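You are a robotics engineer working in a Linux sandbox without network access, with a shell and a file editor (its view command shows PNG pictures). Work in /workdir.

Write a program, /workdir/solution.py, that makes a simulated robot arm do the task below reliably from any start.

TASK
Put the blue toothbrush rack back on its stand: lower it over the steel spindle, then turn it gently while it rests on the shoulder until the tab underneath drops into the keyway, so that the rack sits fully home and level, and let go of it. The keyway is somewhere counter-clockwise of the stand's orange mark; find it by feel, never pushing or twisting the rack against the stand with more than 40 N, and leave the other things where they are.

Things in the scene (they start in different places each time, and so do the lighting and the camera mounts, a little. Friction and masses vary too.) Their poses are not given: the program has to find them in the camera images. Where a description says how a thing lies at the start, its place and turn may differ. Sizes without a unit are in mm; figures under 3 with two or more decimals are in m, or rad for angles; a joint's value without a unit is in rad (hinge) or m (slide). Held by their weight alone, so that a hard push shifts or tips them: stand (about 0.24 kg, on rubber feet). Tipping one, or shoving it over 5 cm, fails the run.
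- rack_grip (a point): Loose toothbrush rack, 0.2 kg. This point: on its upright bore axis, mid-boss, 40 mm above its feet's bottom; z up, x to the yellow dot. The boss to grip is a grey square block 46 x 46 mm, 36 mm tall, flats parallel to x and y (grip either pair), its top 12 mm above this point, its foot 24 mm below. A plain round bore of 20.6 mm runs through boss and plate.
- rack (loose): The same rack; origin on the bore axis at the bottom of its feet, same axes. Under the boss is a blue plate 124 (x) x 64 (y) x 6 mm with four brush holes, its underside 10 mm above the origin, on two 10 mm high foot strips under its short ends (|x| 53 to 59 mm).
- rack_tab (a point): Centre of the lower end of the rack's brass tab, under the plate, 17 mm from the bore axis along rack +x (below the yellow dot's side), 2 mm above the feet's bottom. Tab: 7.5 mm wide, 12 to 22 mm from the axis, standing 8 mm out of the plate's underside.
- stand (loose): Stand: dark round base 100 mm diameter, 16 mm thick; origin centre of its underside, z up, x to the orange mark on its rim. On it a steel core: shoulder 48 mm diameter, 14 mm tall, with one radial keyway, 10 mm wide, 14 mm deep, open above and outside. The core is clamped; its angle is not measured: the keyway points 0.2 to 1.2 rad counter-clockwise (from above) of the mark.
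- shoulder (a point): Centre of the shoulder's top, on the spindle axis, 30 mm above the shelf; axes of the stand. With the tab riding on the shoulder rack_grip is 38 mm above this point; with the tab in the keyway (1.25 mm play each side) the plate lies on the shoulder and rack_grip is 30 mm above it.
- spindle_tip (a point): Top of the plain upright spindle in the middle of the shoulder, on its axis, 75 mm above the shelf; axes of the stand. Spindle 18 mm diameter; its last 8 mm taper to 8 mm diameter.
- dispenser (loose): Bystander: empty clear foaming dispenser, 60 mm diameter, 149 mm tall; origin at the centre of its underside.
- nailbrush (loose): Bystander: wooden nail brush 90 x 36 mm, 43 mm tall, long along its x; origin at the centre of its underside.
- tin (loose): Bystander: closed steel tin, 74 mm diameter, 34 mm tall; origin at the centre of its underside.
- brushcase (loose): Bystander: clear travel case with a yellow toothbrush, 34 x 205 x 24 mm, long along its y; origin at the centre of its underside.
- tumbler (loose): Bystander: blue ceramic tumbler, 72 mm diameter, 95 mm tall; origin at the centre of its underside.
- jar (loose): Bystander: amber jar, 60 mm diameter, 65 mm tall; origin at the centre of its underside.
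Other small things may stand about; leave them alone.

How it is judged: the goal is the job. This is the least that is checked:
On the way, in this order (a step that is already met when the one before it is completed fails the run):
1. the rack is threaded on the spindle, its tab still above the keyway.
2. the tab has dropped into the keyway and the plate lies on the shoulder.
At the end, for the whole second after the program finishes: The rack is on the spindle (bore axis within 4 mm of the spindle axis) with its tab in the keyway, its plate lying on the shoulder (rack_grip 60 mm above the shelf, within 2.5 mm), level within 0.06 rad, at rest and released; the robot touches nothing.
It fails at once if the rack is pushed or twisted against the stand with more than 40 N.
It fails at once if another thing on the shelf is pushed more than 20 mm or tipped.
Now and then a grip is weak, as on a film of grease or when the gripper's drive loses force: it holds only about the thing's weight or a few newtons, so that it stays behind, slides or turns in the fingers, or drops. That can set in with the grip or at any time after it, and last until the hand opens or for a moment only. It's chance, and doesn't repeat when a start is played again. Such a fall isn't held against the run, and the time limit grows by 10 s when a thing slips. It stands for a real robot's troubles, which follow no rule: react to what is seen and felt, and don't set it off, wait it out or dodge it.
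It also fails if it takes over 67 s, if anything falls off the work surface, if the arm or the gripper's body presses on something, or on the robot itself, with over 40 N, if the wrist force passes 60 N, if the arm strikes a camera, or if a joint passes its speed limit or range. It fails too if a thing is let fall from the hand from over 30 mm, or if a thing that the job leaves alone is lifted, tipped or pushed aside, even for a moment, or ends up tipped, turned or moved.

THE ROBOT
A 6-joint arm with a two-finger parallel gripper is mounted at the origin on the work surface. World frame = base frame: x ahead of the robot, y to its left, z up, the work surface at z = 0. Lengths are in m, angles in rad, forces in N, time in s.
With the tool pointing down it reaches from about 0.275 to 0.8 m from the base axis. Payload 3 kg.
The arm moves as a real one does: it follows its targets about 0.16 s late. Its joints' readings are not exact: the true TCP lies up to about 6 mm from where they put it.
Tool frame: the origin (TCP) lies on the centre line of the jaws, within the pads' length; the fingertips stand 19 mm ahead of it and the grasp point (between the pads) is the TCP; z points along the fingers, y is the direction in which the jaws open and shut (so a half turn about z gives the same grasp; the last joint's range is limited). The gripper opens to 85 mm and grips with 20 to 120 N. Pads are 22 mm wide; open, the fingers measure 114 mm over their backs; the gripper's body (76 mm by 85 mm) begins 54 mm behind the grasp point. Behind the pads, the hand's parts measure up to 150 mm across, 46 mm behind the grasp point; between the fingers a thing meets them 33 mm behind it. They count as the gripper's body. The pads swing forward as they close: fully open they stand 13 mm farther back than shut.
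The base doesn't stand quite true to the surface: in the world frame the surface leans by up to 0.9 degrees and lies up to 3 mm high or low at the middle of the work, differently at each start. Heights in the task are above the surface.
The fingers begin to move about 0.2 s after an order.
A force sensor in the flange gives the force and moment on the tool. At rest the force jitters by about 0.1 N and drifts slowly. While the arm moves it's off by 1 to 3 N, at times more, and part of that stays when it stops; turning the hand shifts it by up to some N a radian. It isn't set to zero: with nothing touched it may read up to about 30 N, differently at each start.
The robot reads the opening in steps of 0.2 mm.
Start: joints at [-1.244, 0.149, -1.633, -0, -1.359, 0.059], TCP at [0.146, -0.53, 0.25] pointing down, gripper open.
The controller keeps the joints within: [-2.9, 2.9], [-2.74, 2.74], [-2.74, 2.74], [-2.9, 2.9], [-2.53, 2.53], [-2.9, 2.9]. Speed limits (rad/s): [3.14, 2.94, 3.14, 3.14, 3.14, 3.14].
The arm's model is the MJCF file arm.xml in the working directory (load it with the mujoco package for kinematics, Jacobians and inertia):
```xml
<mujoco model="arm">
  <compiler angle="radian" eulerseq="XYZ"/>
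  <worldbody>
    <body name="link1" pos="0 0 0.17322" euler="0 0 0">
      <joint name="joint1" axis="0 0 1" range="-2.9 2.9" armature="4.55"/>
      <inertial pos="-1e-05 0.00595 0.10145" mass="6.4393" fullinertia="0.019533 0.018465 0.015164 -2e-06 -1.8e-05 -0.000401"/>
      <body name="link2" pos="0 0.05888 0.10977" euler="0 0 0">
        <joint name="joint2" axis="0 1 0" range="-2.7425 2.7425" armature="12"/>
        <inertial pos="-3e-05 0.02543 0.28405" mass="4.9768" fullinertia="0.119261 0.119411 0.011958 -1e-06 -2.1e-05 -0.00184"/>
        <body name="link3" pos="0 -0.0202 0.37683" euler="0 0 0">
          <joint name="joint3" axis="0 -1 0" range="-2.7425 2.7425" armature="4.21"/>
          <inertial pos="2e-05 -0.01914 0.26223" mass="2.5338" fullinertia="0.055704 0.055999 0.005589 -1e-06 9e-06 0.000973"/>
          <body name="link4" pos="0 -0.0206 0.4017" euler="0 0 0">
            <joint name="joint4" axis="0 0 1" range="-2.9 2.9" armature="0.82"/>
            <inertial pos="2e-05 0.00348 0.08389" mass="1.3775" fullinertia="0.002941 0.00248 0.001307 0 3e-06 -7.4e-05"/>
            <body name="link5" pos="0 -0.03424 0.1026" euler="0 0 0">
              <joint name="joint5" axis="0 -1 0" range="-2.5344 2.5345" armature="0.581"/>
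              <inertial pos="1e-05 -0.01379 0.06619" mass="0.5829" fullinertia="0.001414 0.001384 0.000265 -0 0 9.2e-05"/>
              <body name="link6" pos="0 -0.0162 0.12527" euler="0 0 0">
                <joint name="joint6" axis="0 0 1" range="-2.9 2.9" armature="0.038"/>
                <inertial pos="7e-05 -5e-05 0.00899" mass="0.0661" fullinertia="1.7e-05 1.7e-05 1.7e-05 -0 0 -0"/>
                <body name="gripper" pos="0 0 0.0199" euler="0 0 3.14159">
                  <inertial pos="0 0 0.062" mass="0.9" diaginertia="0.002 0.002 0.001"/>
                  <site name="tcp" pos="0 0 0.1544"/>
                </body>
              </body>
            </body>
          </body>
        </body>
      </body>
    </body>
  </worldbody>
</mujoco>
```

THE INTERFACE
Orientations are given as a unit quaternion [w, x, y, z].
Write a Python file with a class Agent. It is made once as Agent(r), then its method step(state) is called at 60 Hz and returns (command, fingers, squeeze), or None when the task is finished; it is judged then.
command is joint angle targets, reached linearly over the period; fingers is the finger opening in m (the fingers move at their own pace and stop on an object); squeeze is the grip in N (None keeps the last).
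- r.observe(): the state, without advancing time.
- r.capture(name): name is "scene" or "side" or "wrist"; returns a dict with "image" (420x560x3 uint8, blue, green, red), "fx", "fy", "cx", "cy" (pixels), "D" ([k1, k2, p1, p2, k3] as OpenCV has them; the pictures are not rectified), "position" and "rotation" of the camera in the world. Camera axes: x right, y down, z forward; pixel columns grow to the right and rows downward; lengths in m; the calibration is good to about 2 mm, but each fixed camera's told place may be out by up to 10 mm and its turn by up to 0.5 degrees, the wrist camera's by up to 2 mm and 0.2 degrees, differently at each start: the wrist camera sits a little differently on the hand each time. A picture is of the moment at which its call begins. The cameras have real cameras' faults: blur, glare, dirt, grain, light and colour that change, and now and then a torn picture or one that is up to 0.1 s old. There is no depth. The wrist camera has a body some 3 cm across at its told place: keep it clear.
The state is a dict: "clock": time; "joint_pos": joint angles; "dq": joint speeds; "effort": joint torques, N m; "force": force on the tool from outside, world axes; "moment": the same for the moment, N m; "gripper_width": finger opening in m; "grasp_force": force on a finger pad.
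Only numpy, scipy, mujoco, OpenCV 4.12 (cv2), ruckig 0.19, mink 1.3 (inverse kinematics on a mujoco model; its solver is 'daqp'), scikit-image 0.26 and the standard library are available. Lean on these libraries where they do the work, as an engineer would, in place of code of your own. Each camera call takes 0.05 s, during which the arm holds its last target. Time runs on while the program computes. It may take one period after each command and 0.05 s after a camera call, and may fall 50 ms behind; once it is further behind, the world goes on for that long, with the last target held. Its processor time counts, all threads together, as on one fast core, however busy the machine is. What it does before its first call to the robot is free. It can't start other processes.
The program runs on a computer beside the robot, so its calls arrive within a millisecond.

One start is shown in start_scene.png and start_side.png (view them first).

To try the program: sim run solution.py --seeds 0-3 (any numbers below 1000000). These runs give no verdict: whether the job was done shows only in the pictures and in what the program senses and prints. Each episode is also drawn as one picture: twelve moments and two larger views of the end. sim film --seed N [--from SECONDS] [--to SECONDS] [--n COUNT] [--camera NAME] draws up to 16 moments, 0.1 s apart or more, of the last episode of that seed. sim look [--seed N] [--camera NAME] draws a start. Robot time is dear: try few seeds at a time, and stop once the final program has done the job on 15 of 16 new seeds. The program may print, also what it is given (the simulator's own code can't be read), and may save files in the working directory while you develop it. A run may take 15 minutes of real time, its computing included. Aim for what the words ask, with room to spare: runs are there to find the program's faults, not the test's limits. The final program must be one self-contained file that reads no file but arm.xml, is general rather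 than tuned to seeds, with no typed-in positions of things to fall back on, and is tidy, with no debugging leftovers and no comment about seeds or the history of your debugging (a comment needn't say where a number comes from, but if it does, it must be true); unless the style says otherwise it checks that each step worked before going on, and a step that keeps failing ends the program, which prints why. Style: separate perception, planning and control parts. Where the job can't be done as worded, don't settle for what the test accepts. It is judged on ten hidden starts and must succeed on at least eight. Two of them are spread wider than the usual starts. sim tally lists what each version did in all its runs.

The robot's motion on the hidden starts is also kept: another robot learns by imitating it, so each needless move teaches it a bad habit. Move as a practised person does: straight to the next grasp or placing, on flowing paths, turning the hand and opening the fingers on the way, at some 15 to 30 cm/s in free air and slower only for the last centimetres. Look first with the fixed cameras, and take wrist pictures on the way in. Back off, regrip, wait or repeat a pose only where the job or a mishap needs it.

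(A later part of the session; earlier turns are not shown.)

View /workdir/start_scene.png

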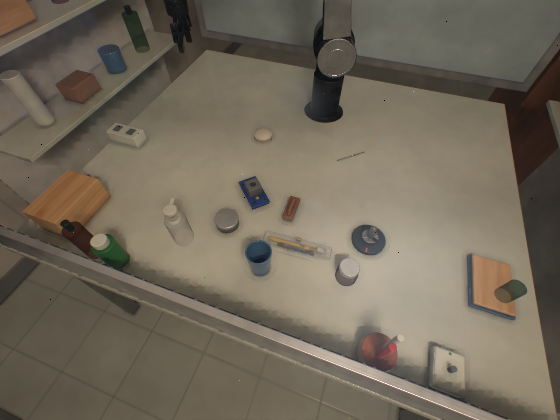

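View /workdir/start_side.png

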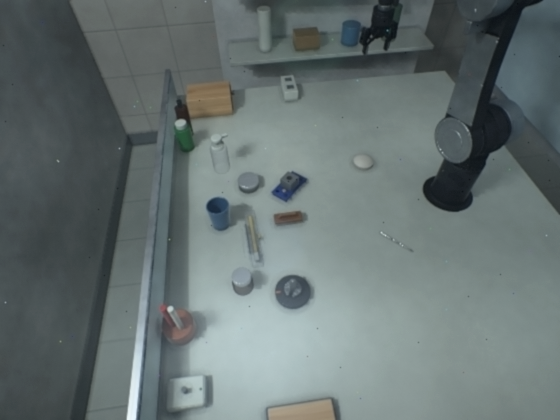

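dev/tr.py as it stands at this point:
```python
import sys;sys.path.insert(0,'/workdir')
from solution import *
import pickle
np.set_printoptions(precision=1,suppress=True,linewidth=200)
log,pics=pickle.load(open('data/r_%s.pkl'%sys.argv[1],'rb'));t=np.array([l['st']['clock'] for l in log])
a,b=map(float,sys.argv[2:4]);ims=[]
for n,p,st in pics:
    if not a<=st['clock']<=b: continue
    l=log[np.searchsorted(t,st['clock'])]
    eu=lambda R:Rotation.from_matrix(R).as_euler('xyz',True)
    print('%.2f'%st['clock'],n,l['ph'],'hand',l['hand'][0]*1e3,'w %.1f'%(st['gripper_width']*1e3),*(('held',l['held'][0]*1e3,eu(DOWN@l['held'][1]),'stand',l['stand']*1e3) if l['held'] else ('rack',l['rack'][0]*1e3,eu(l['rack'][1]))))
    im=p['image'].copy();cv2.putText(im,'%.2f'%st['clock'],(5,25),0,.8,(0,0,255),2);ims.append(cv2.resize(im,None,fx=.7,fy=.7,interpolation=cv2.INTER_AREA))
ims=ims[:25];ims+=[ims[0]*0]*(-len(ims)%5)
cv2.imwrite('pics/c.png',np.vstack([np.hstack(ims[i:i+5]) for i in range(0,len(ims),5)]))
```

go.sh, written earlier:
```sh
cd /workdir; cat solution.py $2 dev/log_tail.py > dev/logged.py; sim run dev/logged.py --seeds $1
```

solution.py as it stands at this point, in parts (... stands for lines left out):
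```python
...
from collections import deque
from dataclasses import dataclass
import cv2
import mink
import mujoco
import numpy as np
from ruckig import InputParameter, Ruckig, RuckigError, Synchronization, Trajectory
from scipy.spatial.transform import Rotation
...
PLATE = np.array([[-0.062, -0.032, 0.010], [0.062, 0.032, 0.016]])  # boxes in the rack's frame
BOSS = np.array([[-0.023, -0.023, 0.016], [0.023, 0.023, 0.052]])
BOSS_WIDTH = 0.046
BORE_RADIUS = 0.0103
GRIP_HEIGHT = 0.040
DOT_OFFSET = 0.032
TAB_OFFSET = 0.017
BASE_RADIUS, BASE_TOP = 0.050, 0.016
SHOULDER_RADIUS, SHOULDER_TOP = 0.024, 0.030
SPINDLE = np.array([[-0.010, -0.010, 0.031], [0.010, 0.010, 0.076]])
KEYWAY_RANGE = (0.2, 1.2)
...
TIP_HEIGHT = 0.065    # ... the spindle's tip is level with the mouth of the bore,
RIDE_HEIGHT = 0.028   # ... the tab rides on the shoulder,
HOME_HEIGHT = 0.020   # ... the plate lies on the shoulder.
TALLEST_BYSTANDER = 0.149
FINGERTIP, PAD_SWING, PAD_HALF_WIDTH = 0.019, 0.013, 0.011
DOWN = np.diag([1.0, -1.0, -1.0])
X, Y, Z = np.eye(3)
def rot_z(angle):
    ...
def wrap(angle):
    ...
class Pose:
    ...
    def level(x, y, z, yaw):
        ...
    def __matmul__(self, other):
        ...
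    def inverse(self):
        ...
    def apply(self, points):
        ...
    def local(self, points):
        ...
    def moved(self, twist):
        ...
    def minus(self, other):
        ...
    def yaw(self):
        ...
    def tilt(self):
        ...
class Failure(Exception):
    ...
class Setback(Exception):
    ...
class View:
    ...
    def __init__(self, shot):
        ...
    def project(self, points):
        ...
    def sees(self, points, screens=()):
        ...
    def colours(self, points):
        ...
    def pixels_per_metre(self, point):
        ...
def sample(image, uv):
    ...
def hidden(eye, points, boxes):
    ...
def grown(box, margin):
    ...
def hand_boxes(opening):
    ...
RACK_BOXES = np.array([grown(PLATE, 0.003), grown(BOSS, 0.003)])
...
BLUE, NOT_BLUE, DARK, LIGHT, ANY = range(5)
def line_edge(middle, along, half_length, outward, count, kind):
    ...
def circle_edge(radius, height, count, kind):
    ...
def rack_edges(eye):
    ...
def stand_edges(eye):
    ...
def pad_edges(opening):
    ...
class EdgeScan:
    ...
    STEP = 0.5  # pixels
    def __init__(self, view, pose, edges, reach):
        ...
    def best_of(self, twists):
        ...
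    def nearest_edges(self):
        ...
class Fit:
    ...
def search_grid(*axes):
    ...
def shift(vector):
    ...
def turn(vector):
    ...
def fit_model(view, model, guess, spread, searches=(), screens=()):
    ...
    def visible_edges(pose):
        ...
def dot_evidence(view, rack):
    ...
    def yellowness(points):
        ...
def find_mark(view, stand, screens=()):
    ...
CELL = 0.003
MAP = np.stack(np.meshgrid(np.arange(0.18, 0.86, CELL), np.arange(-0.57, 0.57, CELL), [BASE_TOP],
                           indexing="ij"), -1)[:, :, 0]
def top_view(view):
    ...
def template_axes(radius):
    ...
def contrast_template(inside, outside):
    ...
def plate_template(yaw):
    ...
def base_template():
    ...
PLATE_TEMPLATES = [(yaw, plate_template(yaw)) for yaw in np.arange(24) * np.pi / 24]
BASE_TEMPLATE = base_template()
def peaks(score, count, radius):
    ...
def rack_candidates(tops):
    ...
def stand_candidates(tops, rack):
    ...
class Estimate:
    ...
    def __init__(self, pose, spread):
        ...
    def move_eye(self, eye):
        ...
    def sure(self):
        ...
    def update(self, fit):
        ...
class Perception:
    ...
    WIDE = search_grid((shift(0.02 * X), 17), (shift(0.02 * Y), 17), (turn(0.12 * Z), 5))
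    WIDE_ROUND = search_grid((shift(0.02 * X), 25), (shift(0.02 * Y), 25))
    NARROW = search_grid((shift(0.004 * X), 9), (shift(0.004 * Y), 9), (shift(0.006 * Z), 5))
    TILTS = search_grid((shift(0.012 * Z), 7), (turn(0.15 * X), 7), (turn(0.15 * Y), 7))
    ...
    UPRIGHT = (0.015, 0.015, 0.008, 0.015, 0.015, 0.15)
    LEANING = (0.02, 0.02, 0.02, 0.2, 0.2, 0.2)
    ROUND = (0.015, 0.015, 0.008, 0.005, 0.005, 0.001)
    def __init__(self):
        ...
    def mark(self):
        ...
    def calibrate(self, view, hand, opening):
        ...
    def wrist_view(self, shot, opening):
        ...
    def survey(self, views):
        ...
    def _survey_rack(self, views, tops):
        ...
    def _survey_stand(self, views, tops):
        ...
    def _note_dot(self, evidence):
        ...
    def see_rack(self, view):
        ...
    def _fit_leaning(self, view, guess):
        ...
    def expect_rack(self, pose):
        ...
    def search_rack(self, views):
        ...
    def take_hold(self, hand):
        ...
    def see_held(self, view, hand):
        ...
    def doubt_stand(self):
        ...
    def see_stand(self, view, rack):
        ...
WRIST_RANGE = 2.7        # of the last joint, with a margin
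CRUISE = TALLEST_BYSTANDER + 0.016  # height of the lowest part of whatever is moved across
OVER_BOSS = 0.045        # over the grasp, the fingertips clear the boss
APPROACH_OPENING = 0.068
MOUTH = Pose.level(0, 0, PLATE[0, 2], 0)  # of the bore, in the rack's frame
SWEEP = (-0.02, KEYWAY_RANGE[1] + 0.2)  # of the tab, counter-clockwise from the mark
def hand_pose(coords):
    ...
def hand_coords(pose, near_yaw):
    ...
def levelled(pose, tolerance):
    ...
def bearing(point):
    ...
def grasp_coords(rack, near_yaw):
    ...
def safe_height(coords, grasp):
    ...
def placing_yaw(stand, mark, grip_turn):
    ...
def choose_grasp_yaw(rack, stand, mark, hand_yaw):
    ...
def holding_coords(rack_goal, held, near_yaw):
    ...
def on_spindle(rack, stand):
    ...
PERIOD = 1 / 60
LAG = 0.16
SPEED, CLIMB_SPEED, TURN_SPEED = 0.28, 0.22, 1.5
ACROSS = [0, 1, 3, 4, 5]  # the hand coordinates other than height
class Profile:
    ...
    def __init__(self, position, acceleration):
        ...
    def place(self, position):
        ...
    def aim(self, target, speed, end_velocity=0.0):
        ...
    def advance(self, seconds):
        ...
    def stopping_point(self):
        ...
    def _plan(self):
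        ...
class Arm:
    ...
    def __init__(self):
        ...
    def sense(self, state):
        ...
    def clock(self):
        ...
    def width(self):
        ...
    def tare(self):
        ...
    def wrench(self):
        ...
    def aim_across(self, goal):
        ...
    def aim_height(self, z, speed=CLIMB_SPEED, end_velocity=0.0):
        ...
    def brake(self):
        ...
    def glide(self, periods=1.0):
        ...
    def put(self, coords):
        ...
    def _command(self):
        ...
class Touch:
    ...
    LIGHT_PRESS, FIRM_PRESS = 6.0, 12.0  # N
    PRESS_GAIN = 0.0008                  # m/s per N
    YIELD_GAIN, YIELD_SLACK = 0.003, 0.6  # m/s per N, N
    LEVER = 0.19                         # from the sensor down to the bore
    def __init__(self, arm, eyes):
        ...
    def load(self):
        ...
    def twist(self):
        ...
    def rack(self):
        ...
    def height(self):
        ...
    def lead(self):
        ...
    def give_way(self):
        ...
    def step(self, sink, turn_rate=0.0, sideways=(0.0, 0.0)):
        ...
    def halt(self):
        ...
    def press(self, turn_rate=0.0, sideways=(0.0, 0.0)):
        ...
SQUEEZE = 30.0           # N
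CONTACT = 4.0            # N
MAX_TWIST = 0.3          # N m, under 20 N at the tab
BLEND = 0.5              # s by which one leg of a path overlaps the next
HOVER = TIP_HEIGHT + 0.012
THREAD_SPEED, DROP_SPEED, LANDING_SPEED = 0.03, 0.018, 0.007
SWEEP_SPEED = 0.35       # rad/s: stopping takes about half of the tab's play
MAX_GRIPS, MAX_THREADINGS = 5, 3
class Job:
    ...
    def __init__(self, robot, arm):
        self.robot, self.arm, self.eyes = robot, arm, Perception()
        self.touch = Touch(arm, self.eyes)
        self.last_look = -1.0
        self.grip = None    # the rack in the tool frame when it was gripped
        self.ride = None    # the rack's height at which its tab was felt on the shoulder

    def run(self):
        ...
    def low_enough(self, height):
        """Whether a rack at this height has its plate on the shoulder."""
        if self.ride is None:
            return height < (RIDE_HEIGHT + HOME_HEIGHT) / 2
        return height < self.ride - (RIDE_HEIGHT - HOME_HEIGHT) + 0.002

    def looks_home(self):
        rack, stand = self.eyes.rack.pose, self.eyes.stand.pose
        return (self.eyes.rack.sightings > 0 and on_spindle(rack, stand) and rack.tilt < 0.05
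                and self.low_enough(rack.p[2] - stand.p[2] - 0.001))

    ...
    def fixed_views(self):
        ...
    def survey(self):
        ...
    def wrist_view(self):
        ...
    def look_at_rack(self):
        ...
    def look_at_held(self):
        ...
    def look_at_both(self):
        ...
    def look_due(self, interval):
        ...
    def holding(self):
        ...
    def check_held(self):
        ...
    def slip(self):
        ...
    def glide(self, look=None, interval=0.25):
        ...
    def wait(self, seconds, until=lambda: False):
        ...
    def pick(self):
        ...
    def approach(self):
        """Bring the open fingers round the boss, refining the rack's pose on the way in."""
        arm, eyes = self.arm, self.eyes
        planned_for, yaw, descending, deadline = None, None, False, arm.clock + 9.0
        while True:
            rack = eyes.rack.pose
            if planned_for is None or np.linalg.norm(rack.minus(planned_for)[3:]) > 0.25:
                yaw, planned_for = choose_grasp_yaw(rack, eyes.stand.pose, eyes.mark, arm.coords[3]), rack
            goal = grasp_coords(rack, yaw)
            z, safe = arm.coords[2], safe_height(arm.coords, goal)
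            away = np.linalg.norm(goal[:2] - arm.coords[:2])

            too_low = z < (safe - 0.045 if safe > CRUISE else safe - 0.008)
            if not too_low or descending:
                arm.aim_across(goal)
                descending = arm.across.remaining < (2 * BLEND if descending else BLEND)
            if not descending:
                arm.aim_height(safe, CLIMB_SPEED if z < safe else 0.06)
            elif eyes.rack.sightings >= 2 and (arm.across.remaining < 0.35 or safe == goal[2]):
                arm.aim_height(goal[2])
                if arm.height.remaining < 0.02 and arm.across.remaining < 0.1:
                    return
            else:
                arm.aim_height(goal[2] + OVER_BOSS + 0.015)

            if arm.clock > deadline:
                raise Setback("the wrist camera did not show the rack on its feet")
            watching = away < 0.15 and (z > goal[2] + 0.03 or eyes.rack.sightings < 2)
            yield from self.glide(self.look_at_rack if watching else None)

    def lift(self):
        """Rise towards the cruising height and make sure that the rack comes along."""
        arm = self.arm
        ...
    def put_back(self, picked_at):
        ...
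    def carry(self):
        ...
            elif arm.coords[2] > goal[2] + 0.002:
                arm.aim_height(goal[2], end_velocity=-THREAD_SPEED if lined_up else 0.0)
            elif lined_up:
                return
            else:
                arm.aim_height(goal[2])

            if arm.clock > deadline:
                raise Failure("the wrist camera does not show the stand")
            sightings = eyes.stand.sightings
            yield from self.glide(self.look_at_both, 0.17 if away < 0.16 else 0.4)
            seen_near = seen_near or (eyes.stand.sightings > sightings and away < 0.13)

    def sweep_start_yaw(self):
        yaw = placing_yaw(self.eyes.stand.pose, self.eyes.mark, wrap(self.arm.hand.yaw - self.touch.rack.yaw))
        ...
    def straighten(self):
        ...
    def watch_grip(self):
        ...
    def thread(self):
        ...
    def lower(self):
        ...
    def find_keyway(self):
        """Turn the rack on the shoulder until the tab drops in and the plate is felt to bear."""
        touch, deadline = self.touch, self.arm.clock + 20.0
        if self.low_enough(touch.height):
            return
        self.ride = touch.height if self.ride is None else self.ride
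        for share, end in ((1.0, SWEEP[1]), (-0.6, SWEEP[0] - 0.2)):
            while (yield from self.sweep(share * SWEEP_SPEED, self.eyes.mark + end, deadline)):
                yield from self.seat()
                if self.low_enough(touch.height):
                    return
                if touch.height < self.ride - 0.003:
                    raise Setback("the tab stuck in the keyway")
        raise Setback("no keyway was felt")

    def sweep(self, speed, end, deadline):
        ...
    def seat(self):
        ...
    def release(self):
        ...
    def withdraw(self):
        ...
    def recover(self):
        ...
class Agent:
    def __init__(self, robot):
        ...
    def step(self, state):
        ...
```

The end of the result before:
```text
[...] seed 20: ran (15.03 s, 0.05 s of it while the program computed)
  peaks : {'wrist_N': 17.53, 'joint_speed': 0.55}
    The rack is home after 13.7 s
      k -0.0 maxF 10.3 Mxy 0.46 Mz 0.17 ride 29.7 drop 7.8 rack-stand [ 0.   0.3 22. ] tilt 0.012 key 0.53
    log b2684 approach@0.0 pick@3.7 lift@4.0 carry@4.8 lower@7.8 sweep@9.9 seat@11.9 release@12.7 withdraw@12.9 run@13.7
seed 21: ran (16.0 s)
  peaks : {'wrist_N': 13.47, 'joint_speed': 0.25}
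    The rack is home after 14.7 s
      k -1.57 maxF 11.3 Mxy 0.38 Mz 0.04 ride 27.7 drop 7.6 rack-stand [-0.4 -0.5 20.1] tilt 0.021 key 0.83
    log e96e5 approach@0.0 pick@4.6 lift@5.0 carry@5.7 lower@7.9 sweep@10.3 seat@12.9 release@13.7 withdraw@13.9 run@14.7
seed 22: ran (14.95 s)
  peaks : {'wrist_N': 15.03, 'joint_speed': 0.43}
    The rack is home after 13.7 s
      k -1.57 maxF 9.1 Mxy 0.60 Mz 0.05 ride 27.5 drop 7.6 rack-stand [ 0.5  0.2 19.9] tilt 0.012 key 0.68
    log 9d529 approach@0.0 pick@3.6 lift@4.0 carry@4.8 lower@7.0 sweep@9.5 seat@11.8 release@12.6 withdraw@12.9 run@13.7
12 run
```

```bash
cd /workdir; python dev/tr.py b36ab 4 7.2; cat > dev/disp.py <<'E'
import sys;sys.path.insert(0,'/workdir')
from solution import *
import pickle,glob
S={}
for f in sorted(glob.glob('data/r_*')):
    log,pics=pickle.load(open(f,'rb'));S[f[7:12]]=[pics[1][1],pics[2][1]]
for f in ('data/p0_07.pkl',):
    d=pickle.load(open(f,'rb'));S[f[5:10]]=[d['scene'][0],d['side'][0]]
pickle.dump(S,open('data/fixed.pkl','wb'));print(len(S))
M=np.stack(np.meshgrid(np.arange(.35,.9,.002),np.arange(-.45,.45,.002),[.125],indexing='ij'),-1)[:,:,0]
rows=[]
for k in list(S)[:12]:
    T=[View(p).colours(M) for p in S[k]]
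    rows.append(np.hstack([np.clip(t/np.median(t.reshape(-1,3),0)*160,0,255).astype(np.uint8) for t in T]))
cv2.imwrite('pics/a.png',np.hstack([np.vstack(rows[:6]),np.vstack(rows[6:])]))
E
python dev/disp.py
```

View /workdir/pics/a.png

View /workdir/pics/c.png

```text
4.20 wrist lift hand [428.9 -80.5  77.9] w 45.6 held [ 0.6  0.8 40.8] [-0.4  0.8 90. ] stand [421.8 273.   -0. ]
4.63 wrist carry hand [430.7 -77.  171.1] w 45.6 held [ 0.6  0.8 40.7] [-0.3  0.8 90. ] stand [421.8 273.   -0. ]
5.07 wrist carry hand [431.7   2.5 202.7] w 45.6 held [ 0.6  0.8 40.6] [-0.4  0.8 90. ] stand [421.8 273.   -0. ]
5.48 wrist carry hand [425.9 117.5 203.8] w 45.6 held [ 0.6  0.8 40.5] [-0.3  0.8 90. ] stand [421.8 273.   -0. ]
5.68 wrist carry hand [424.  172.6 203.9] w 45.6 held [ 0.6  0.8 40.5] [-0.3  0.8 90. ] stand [421.8 273.   -0. ]
5.88 wrist carry hand [422.5 225.2 204. ] w 45.6 held [ 0.7  0.8 40.5] [-0.4  0.8 90.1] stand [421.8 273.   -0. ]
6.08 wrist carry hand [421.  259.8 197.8] w 45.6 held [ 0.7  0.8 40.4] [-0.3  0.8 90.1] stand [421.8 273.   -0. ]
6.28 wrist carry hand [424.5 273.4 177.9] w 45.6 held [ 0.7  0.8 40.5] [-0.3  0.8 90. ] stand [425.2 274.2   1.3]
6.48 wrist carry hand [422.8 272.8 155.9] w 45.6 held [ 0.7  0.8 40.5] [-0.3  0.8 90. ] stand [425.2 274.3   2.5]
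6.68 wrist carry hand [423.6 273.4 150.6] w 45.6 held [ 0.7  0.8 40.5] [-0.3  0.8 90. ] stand [425.2 274.3   2.9]
6.88 wrist carry hand [427.3 276.1 140.4] w 45.6 held [ 0.7  0.8 40.5] [-0.3  0.8 90.1] stand [425.2 274.3   2.8]
22
```

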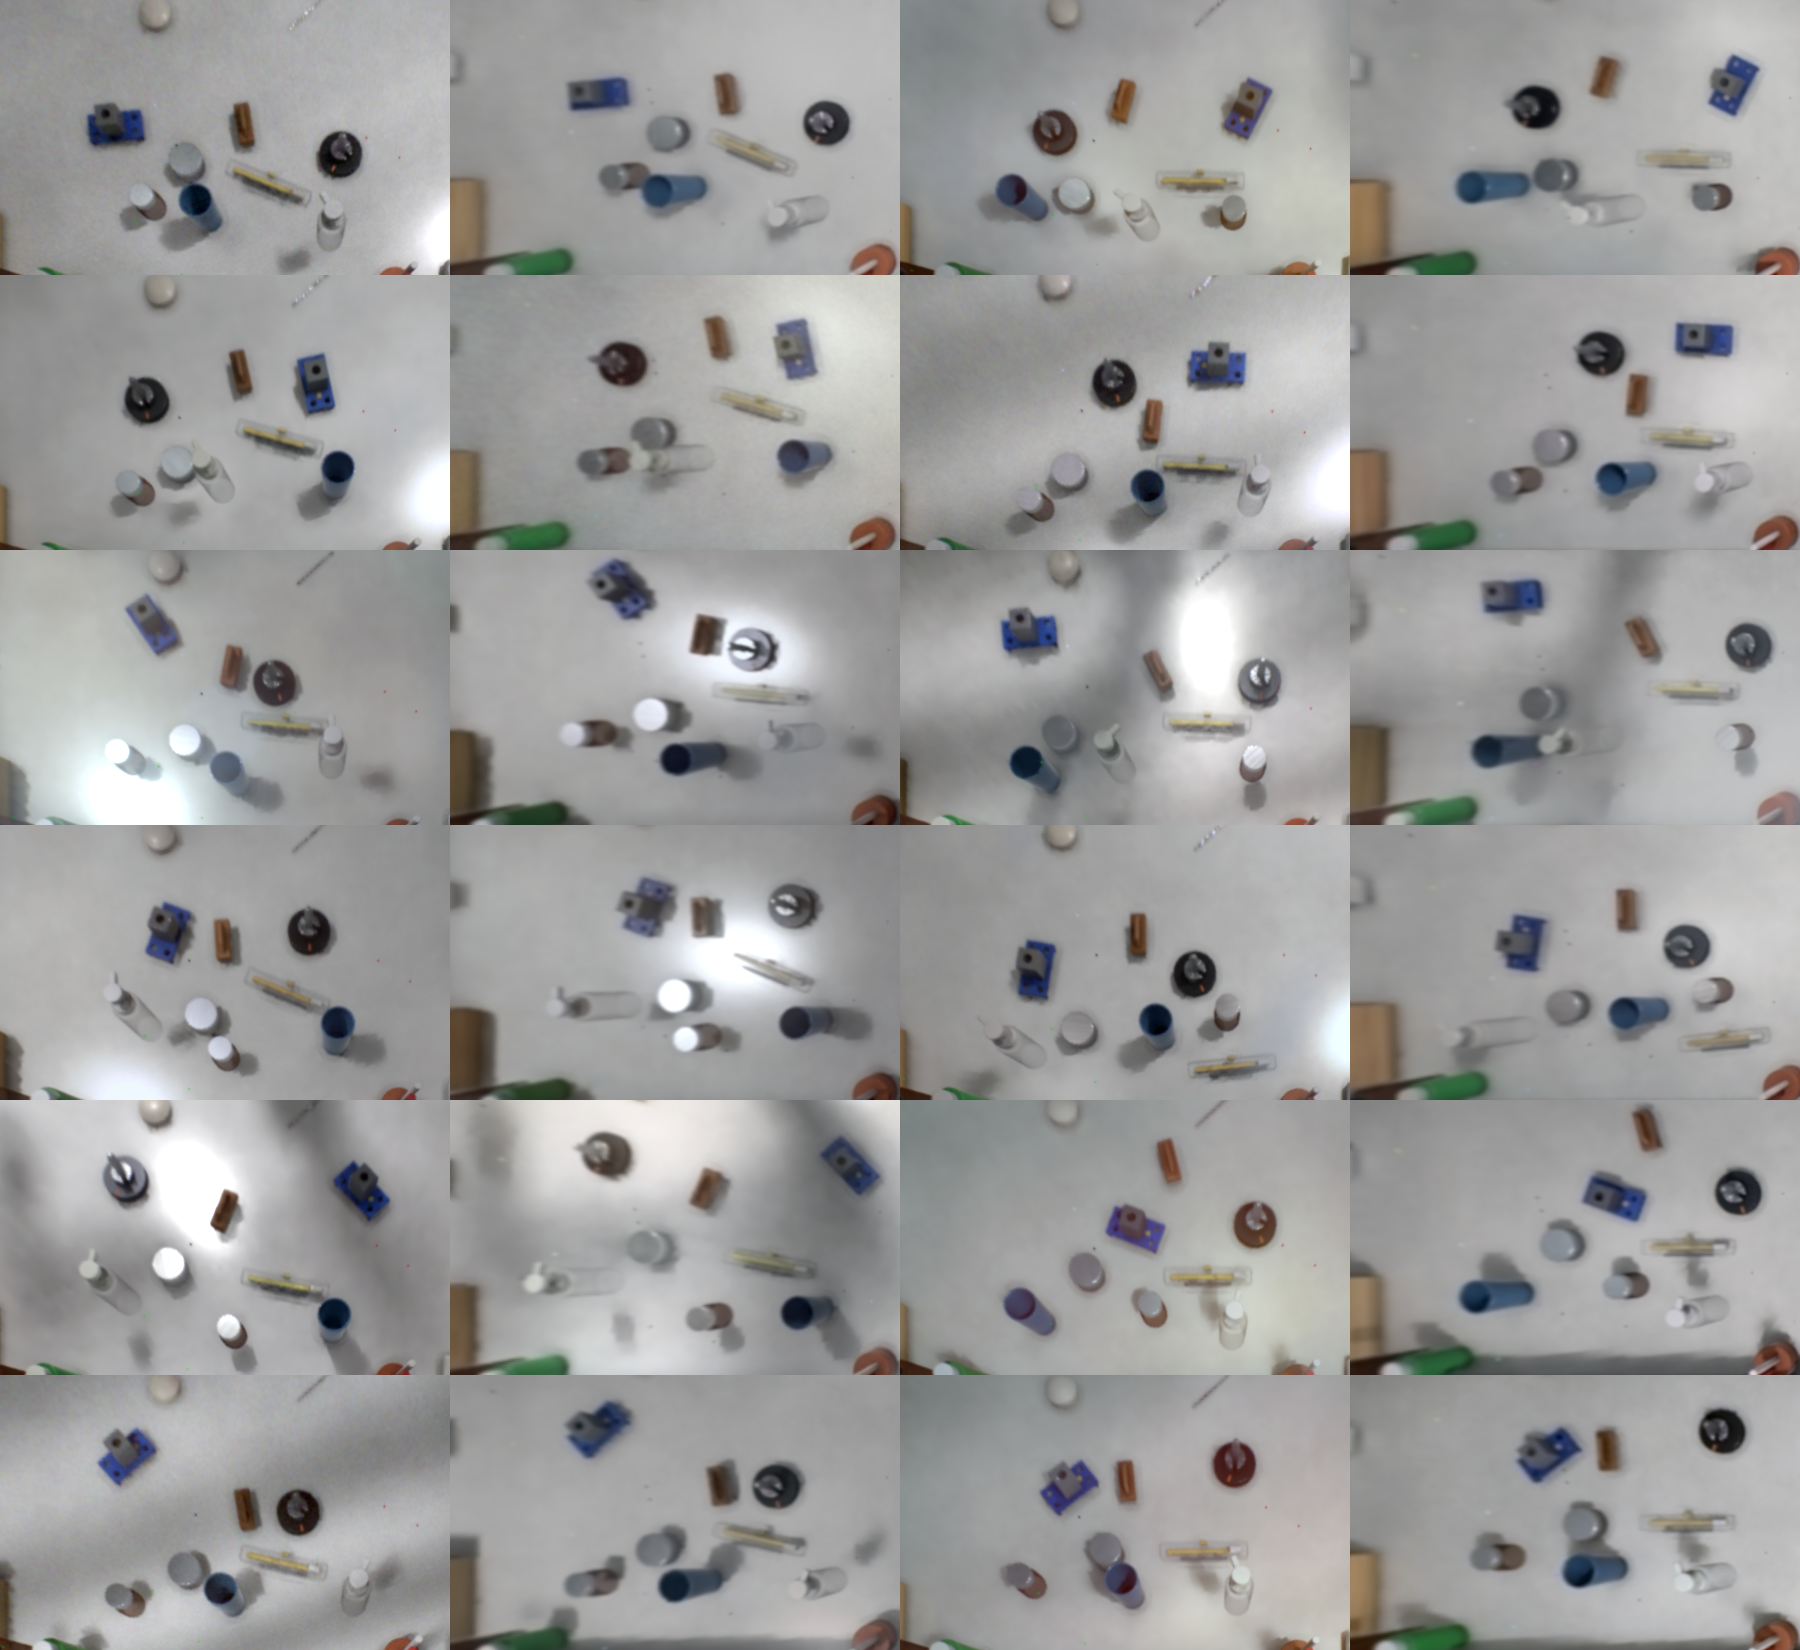

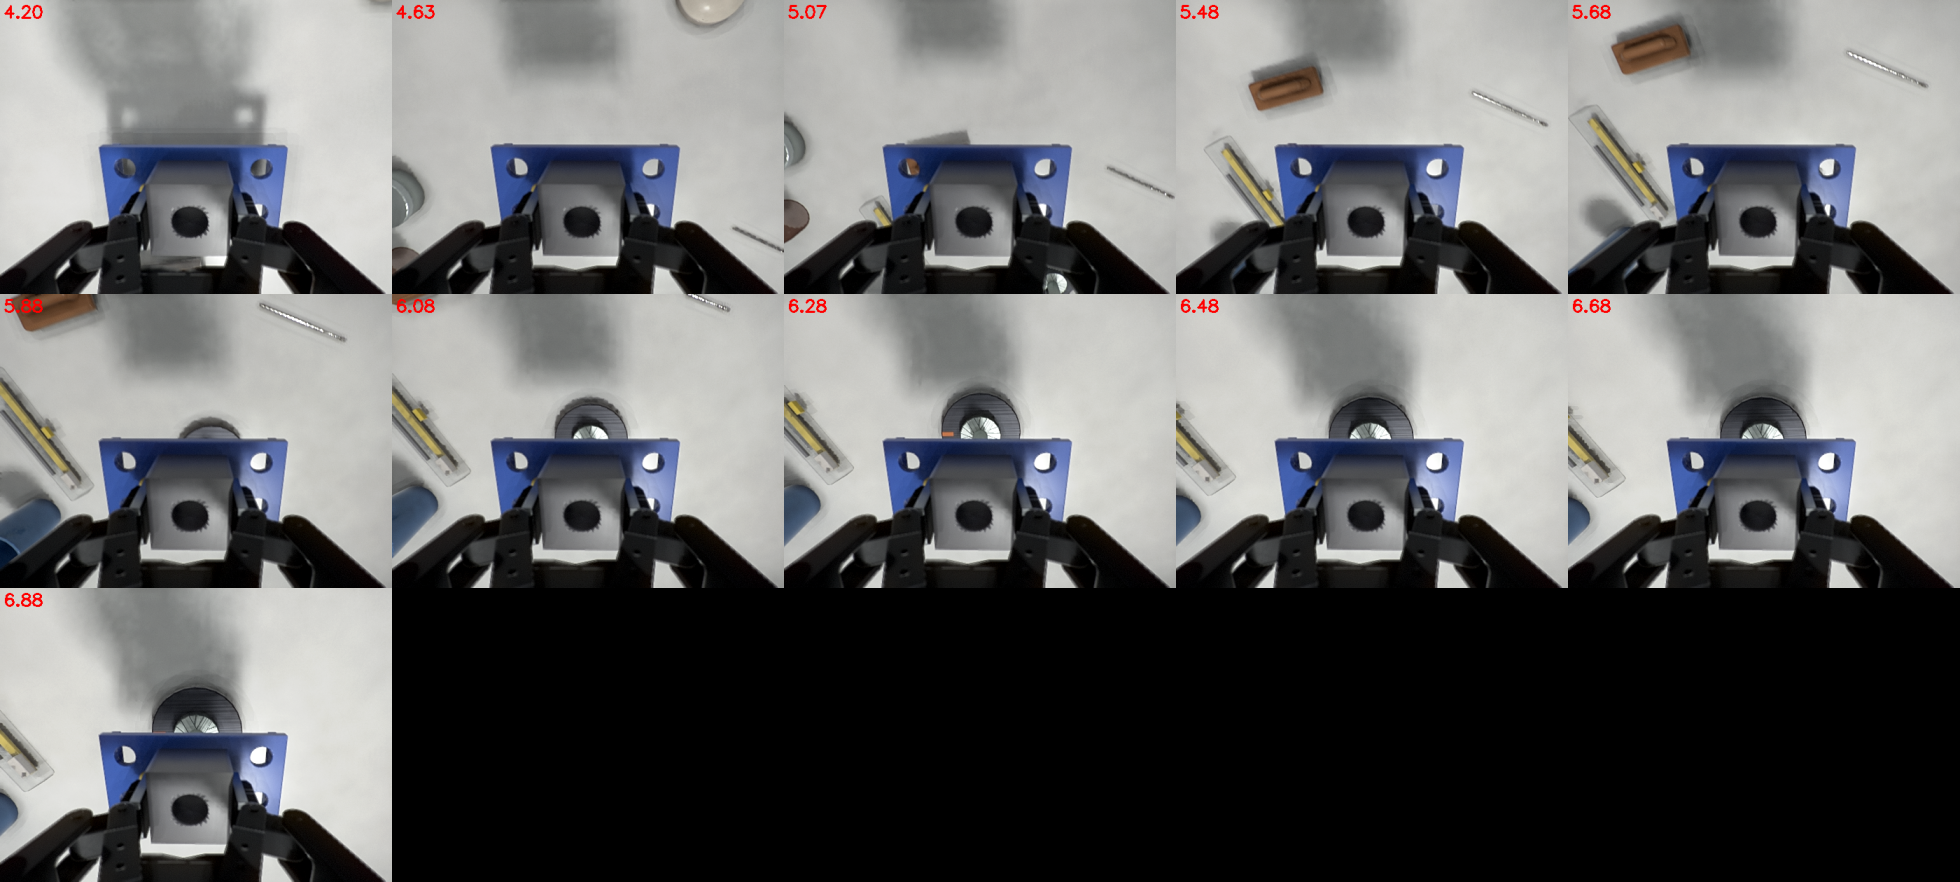

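```bash
cd /workdir; cat > dev/disp2.py <<'E'
import sys;sys.path.insert(0,'/workdir')
from solution import *
import pickle,glob,time
S=pickle.load(open('data/fixed.pkl','rb'))
CAP=MAP[::2,::2]*[1,1,0]+Z*0.128
def capscore(v):
    top=v.colours(MAP*[1,1,0]+Z*0.125)
    small=cv2.resize(top,None,fx=.25,fy=.25,interpolation=cv2.INTER_AREA).astype(np.uint8)
    r=(top+3)/(cv2.resize(cv2.medianBlur(small,21),top.shape[1::-1])+np.float32(3))
    b,g,rr=cv2.split(r);grey=cv2.GaussianBlur((b+g+rr)/3,(0,0),.8)
    gx,gy=cv2.Sobel(grey,-1,1,0)/8,cv2.Sobel(grey,-1,0,1)/8
    low=cv2.blur(np.minimum(np.minimum(b,g),rr),(7,7))
    out=[]
    pads=[]
    for a in np.arange(8)*np.pi/4:
        e=np.minimum(cv2.dilate(np.abs(gx*np.cos(a)+gy*np.sin(a)),np.ones((5,5))),.04)
        dx,dy=int(round(6*np.cos(a))),int(round(6*np.sin(a)))
        out.append(np.roll(e,(-dy,-dx),(0,1)))
    out=np.array(out)
    pair=np.minimum(out[:4],out[4:]).mean(0)
    return cv2.dilate(pair*(low>.7),np.ones((5,5))),r
rows=[]
for k in S:
    V=[View(p) for p in S[k]];e=Perception();e.survey(V);t=time.process_time()
    (a,r),(b,r2)=[capscore(v) for v in V];s=np.minimum(a,b*1.3);t=time.process_time()-t
    p,q=e.rack.pose.p[:2],e.stand.pose.p[:2];u=np.clip((MAP[...,:2]-p)@(q-p)/((q-p)@(q-p)),0,1);d=np.linalg.norm(MAP[...,:2]-p-u[...,None]*(q-p),axis=2)
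    print(k,'corridor %.3f'%s[d<.115].max(),'median %.4f'%np.median(s),'%.2f'%t)
    im=np.clip(r*160,0,255).astype(np.uint8);h=cv2.applyColorMap(np.clip(s/.04*255,0,255).astype(np.uint8),cv2.COLORMAP_JET);h[abs(d-.115)<.002]=255
    rows.append(np.hstack([im,h])[40:,40:-40])
rows=rows[:21]
cv2.imwrite('pics/a.png',np.hstack([np.vstack(rows[i:i+7]) for i in (0,7,14)]))
E
OMP_NUM_THREADS=1 python dev/disp2.py
```

View /workdir/pics/a.png

```text
0190b corridor 0.040 median 0.0034 0.10
08dca corridor 0.040 median 0.0031 0.08
1ff5d corridor 0.040 median 0.0032 0.07
46c4a corridor 0.040 median 0.0030 0.07
59da2 corridor 0.040 median 0.0043 0.07
5ba26 corridor 0.040 median 0.0037 0.07
6806f corridor 0.038 median 0.0029 0.07
6dbec corridor 0.036 median 0.0042 0.06
7dcd5 corridor 0.040 median 0.0050 0.06
848da corridor 0.035 median 0.0031 0.06
9d529 corridor 0.040 median 0.0027 0.06
aad7c corridor 0.040 median 0.0029 0.06
b2684 corridor 0.040 median 0.0040 0.06
b301a corridor 0.040 median 0.0035 0.06
b36ab corridor 0.036 median 0.0031 0.06
b9829 corridor 0.040 median 0.0047 0.06
d5c68 corridor 0.040 median 0.0030 0.07
dc611 corridor 0.040 median 0.0048 0.06
df806 corridor 0.037 median 0.0030 0.07
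e65ad corridor 0.035 median 0.0032 0.06
e96e5 corridor 0.039 median 0.0031 0.07
p0_07 corridor 0.038 median 0.0031 0.06
```

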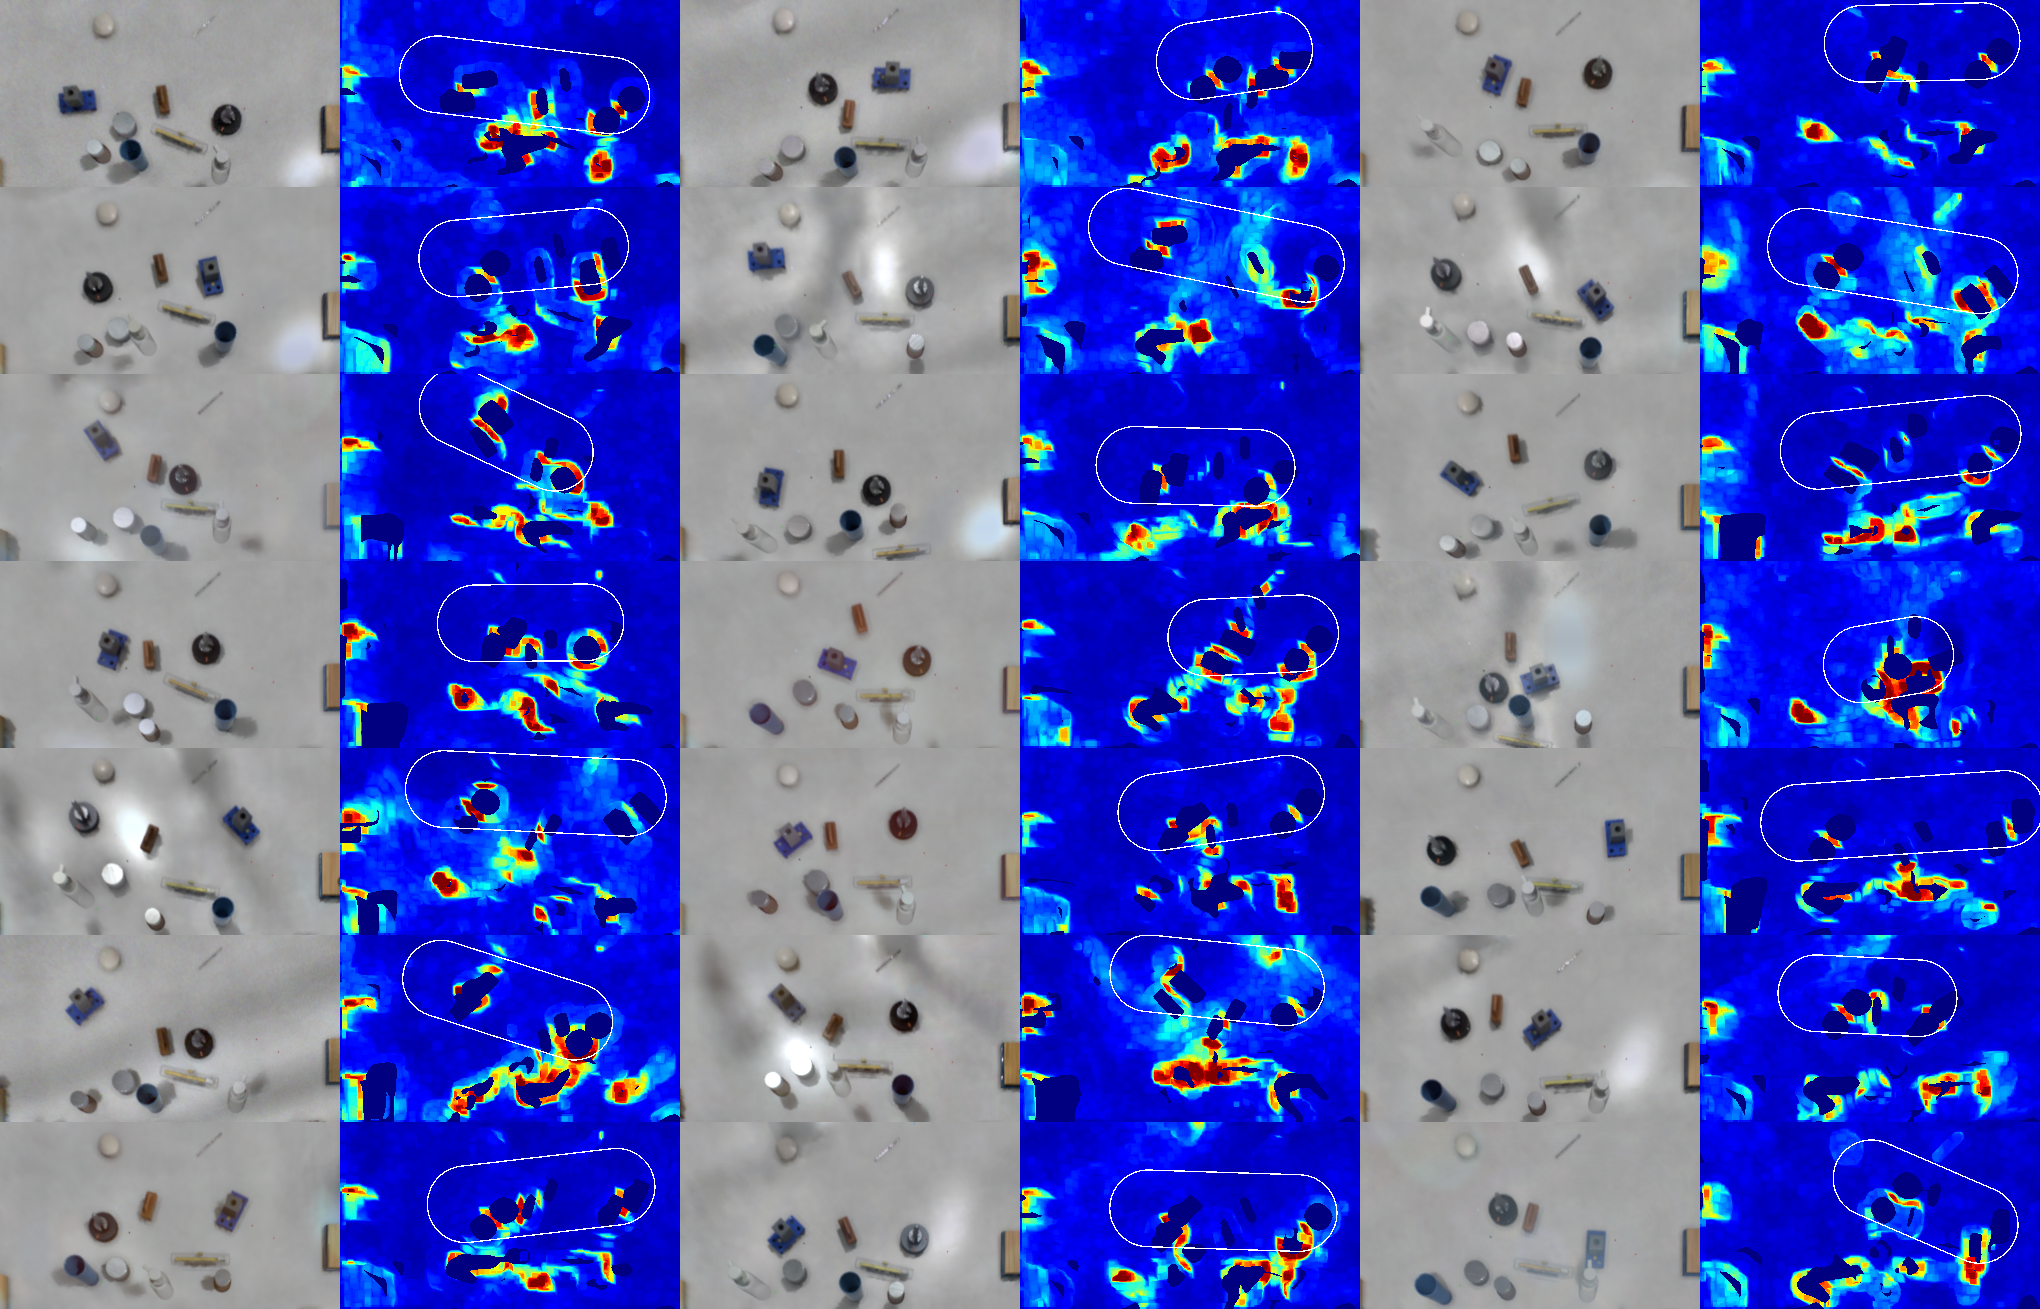

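```bash
cd /workdir; python - <<'E'
s=open('dev/disp2.py').read()
s=s.replace("low=cv2.blur(np.minimum(np.minimum(b,g),rr),(7,7))","low=cv2.erode(np.minimum(np.minimum(b,g),rr),np.ones((5,5)))").replace("low>.7","low>.72")
s=s.replace("    print(k,'corr","    s=cv2.blur(s,(5,5));s[(np.linalg.norm(MAP[...,:2]-p,axis=2)<.1)|(np.linalg.norm(MAP[...,:2]-q,axis=2)<.1)]=0\n    print(k,'corr")
s=s.replace("cv2.COLORMAP_JET);","cv2.COLORMAP_JET);h[s<.022]//=3;")
open('dev/disp2.py','w').write(s)
E
OMP_NUM_THREADS=1 python dev/disp2.py | awk '{printf $3" "}'
```

View /workdir/pics/a.png

```text
0.026 0.016 0.022 0.026 0.026 0.029 0.021 0.018 0.029 0.021 0.025 0.030 0.025 0.029 0.022 0.023 0.016 0.035 0.012 0.017 0.024 0.023
```

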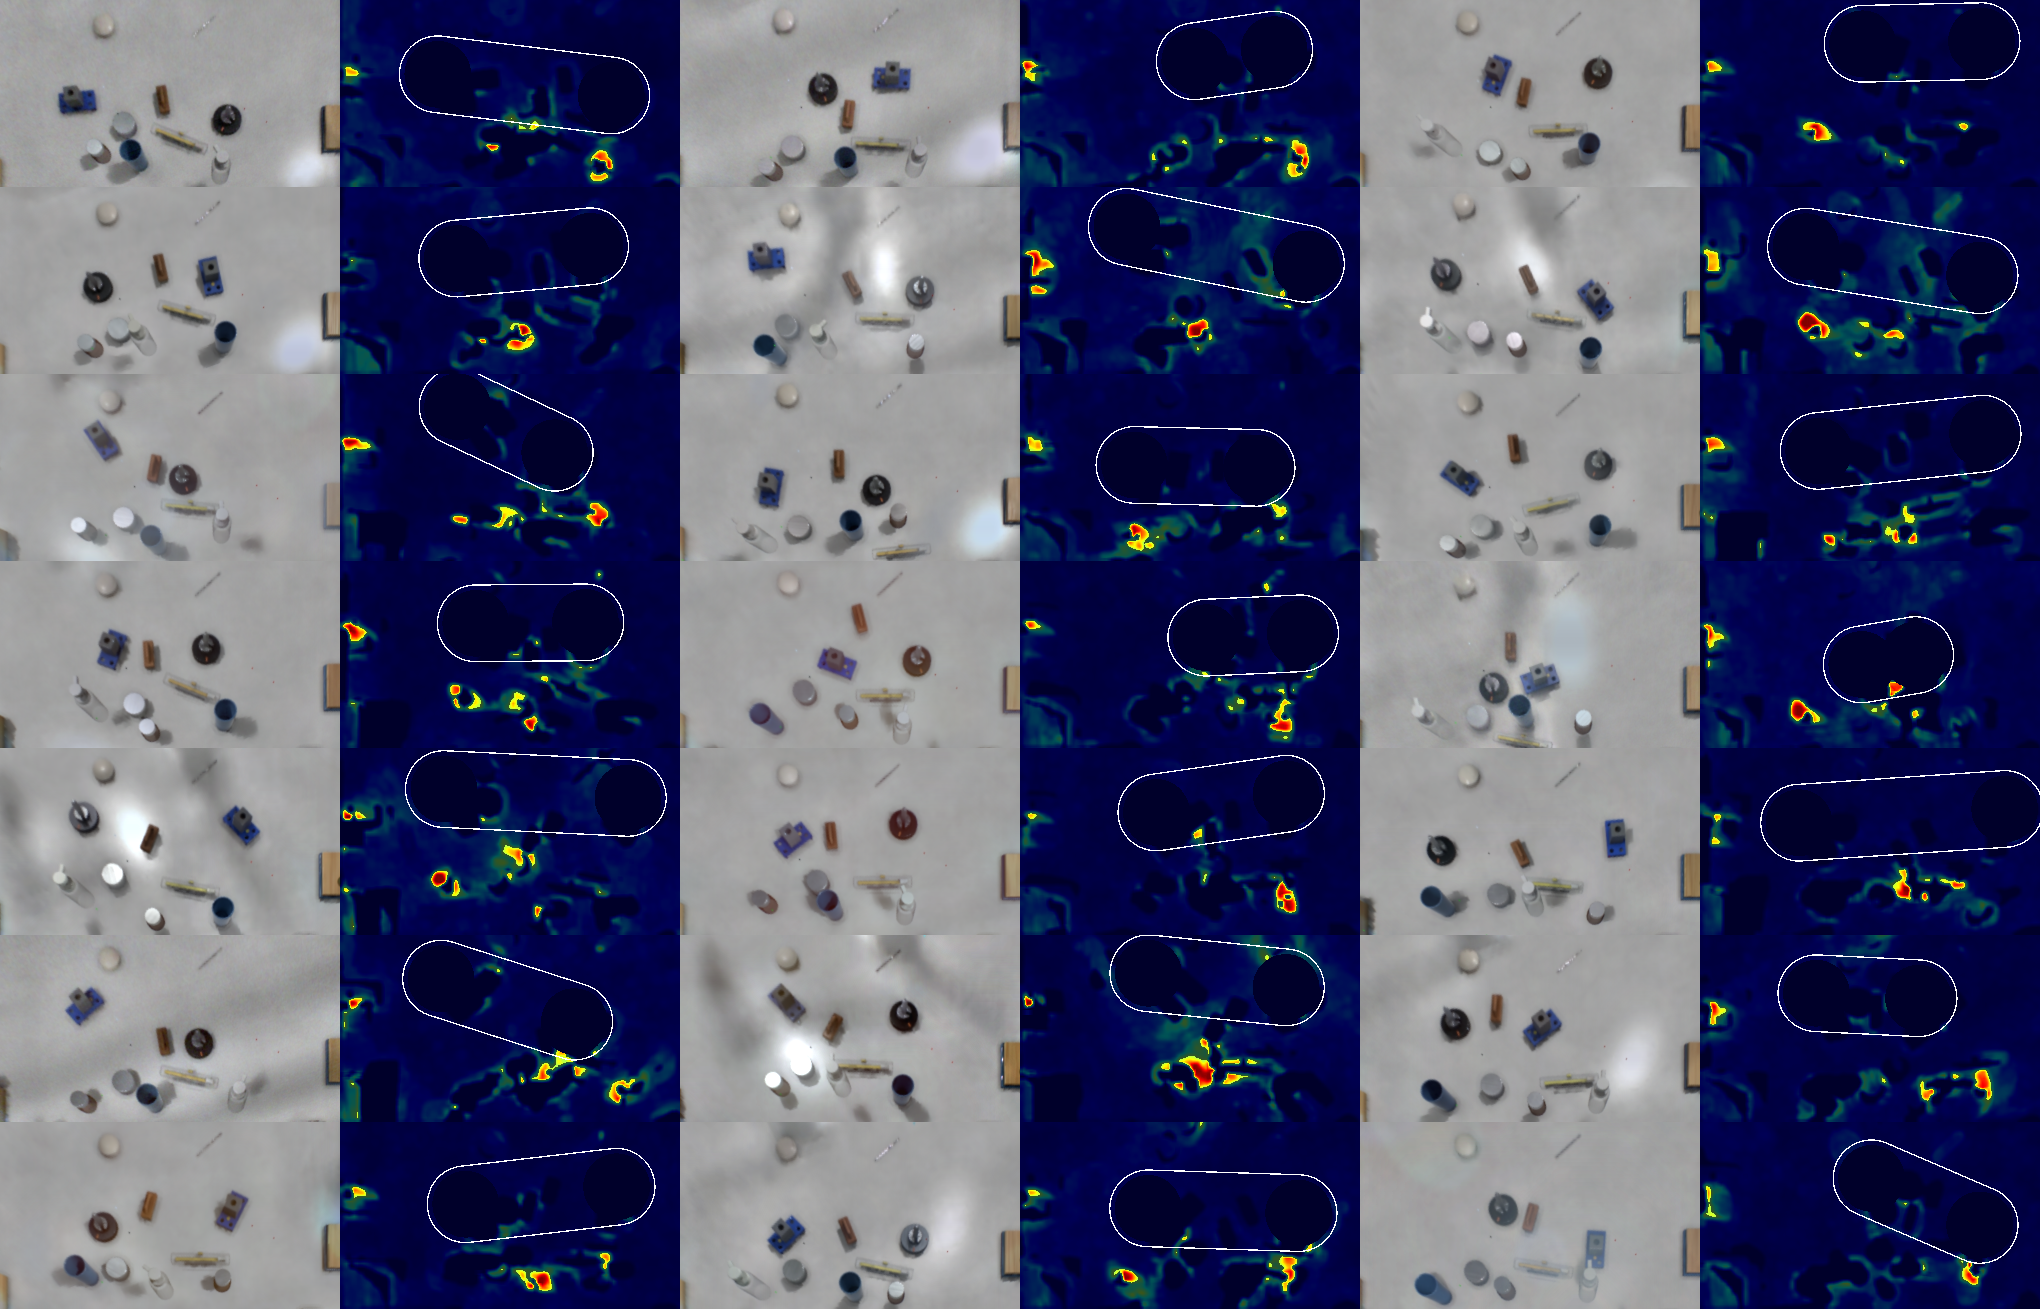

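```bash
cd /workdir; python - <<'E'
s=open('solution.py').read()
def rep(a,b):
    global s
    assert s.count(a)==1,(s.count(a),a)
    s=s.replace(a,b)
rep("""        planned_for, yaw, descending, deadline = None, None, False, arm.clock + 9.0
""","""        planned_for, yaw, descending, idle_since = None, None, False, arm.clock
""")
rep("""            if not descending:
                arm.aim_height(safe, CLIMB_SPEED if z < safe else 0.06)
""","""            if eyes.rack.sightings == 0:
                arm.aim_height(CRUISE + FINGERTIP, CLIMB_SPEED if z < CRUISE else 0.06)
            elif not descending:
                arm.aim_height(safe, CLIMB_SPEED if z < safe else 0.06)
""")
rep("""            if arm.clock > deadline:
                raise Setback("the wrist camera did not show the rack on its feet")
""","""            if arm.across.remaining + arm.height.remaining > 0.1:
                idle_since = arm.clock
            elif arm.clock - idle_since > 1.5:
                self.unseen += 1
                raise (Setback if self.unseen < 2 else Failure)("the rack is not seen standing on its feet")
""")
rep("""        self.grip = None    #""","""        self.unseen = 0     # approaches that did not find the rack
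        self.grip = None    #""")
rep("""        if self.ride is None:
            return height < (RIDE_HEIGHT + HOME_HEIGHT) / 2
        return height < self.ride - (RIDE_HEIGHT - HOME_HEIGHT) + 0.002
""","""        if self.ride is None:
            return height < HOME_HEIGHT + 0.003
        return height < self.ride - (RIDE_HEIGHT - HOME_HEIGHT) + 0.002
""")
rep("rack.p[2] - stand.p[2] - 0.001))","rack.p[2] - stand.p[2] - 0.002))")
rep("""        raise Setback("no keyway was felt")""","""        self.ride = None
        raise Setback("no keyway was felt")""")
open('solution.py','w').write(s)
E
cat > dev/inj.sh <<'E'
cd /workdir; (echo; echo "FAULT=$1"; echo "$3"; cat dev/inj.py) > dev/inj_now.py; echo "== $1 $3"; bash dev/go.sh $2 dev/inj_now.py
E
bash dev/inj.sh "('carry',0.55,0.05,0.3)" 11-14 "CRUISE=0.108;_c=CRUISE"
```

```text
== ('carry',0.55,0.05,0.3) CRUISE=0.108;_c=CRUISE
seed 11: ran (19.93 s)
  peaks : {'wrist_N': 14.21, 'joint_speed': 0.28}
    At 6.4 s the rack slipped out of the fingers
    The rack is home after 18.6 s
      k -1.57 maxF 11.7 Mxy 0.49 Mz 0.06 ride 28.3 drop 8.1 rack-stand [-0.   0.4 20.2] tilt 0.004 key 0.77
    log 59da2 approach@0.0 pick@4.4 lift@4.8 carry@5.3 release@6.4 recover@6.9 approach@7.0 pick@8.8 lift@9.1 carry@9.6 lower@11.9 sweep@14.2 seat@16.8 release@17.6 withdraw@17.9 run@18.6
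seed 12: ran (20.37 s)
  peaks : {'wrist_N': 13.67, 'joint_speed': 0.42}
    At 4.8 s the rack slipped out of the fingers
    The rack is home after 19.1 s
      k -1.57 maxF 13.5 Mxy 0.57 Mz 0.10 ride 28.2 drop 8.2 rack-stand [ 0.1  0.1 20. ] tilt 0.017 key 1.02
    log d5c68 approach@0.0 pick@2.8 lift@3.1 carry@3.6 release@4.8 recover@5.2 approach@5.3 pick@8.3 lift@8.7 carry@9.2 lower@11.4 sweep@13.8 seat@17.2 release@18.0 withdraw@18.3 run@19.1
seed 13: ran (19.62 s)
  peaks : {'wrist_N': 17.81, 'joint_speed': 0.33}
    At 4.9 s the rack slipped out of the fingers
    The rack is home after 18.3 s
      k -1.57 maxF 10.9 Mxy 0.38 Mz 0.39 ride 26.7 drop 8.1 rack-stand [ 0.6 -0.8 18.6] tilt 0.011 key 1.16
    log b36ab approach@0.0 pick@2.9 lift@3.3 carry@3.8 release@4.9 recover@5.4 approach@5.5 pick@7.2 lift@7.6 carry@8.1 lower@10.3 sweep@12.9 seat@16.5 release@17.3 withdraw@17.6 run@18.3
seed 14: ran (17.53 s)
  peaks : {'wrist_N': 15.38, 'joint_speed': 0.66}
    At 4.6 s the rack slipped out of the fingers
    The rack is home after 16.2 s
      k -1.57 maxF 11.0 Mxy 0.33 Mz 0.11 ride 29.9 drop 8.2 rack-stand [ 0.   0.2 21.6] tilt 0.009 key 0.71
    log 5ba26 approach@0.0 pick@2.6 lift@3.0 carry@3.4 release@4.6 recover@5.1 approach@5.2 pick@7.0 lift@7.3 carry@7.8 lower@9.8 sweep@12.0 seat@14.4 release@15.2 withdraw@15.5 run@16.2
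4 run
```

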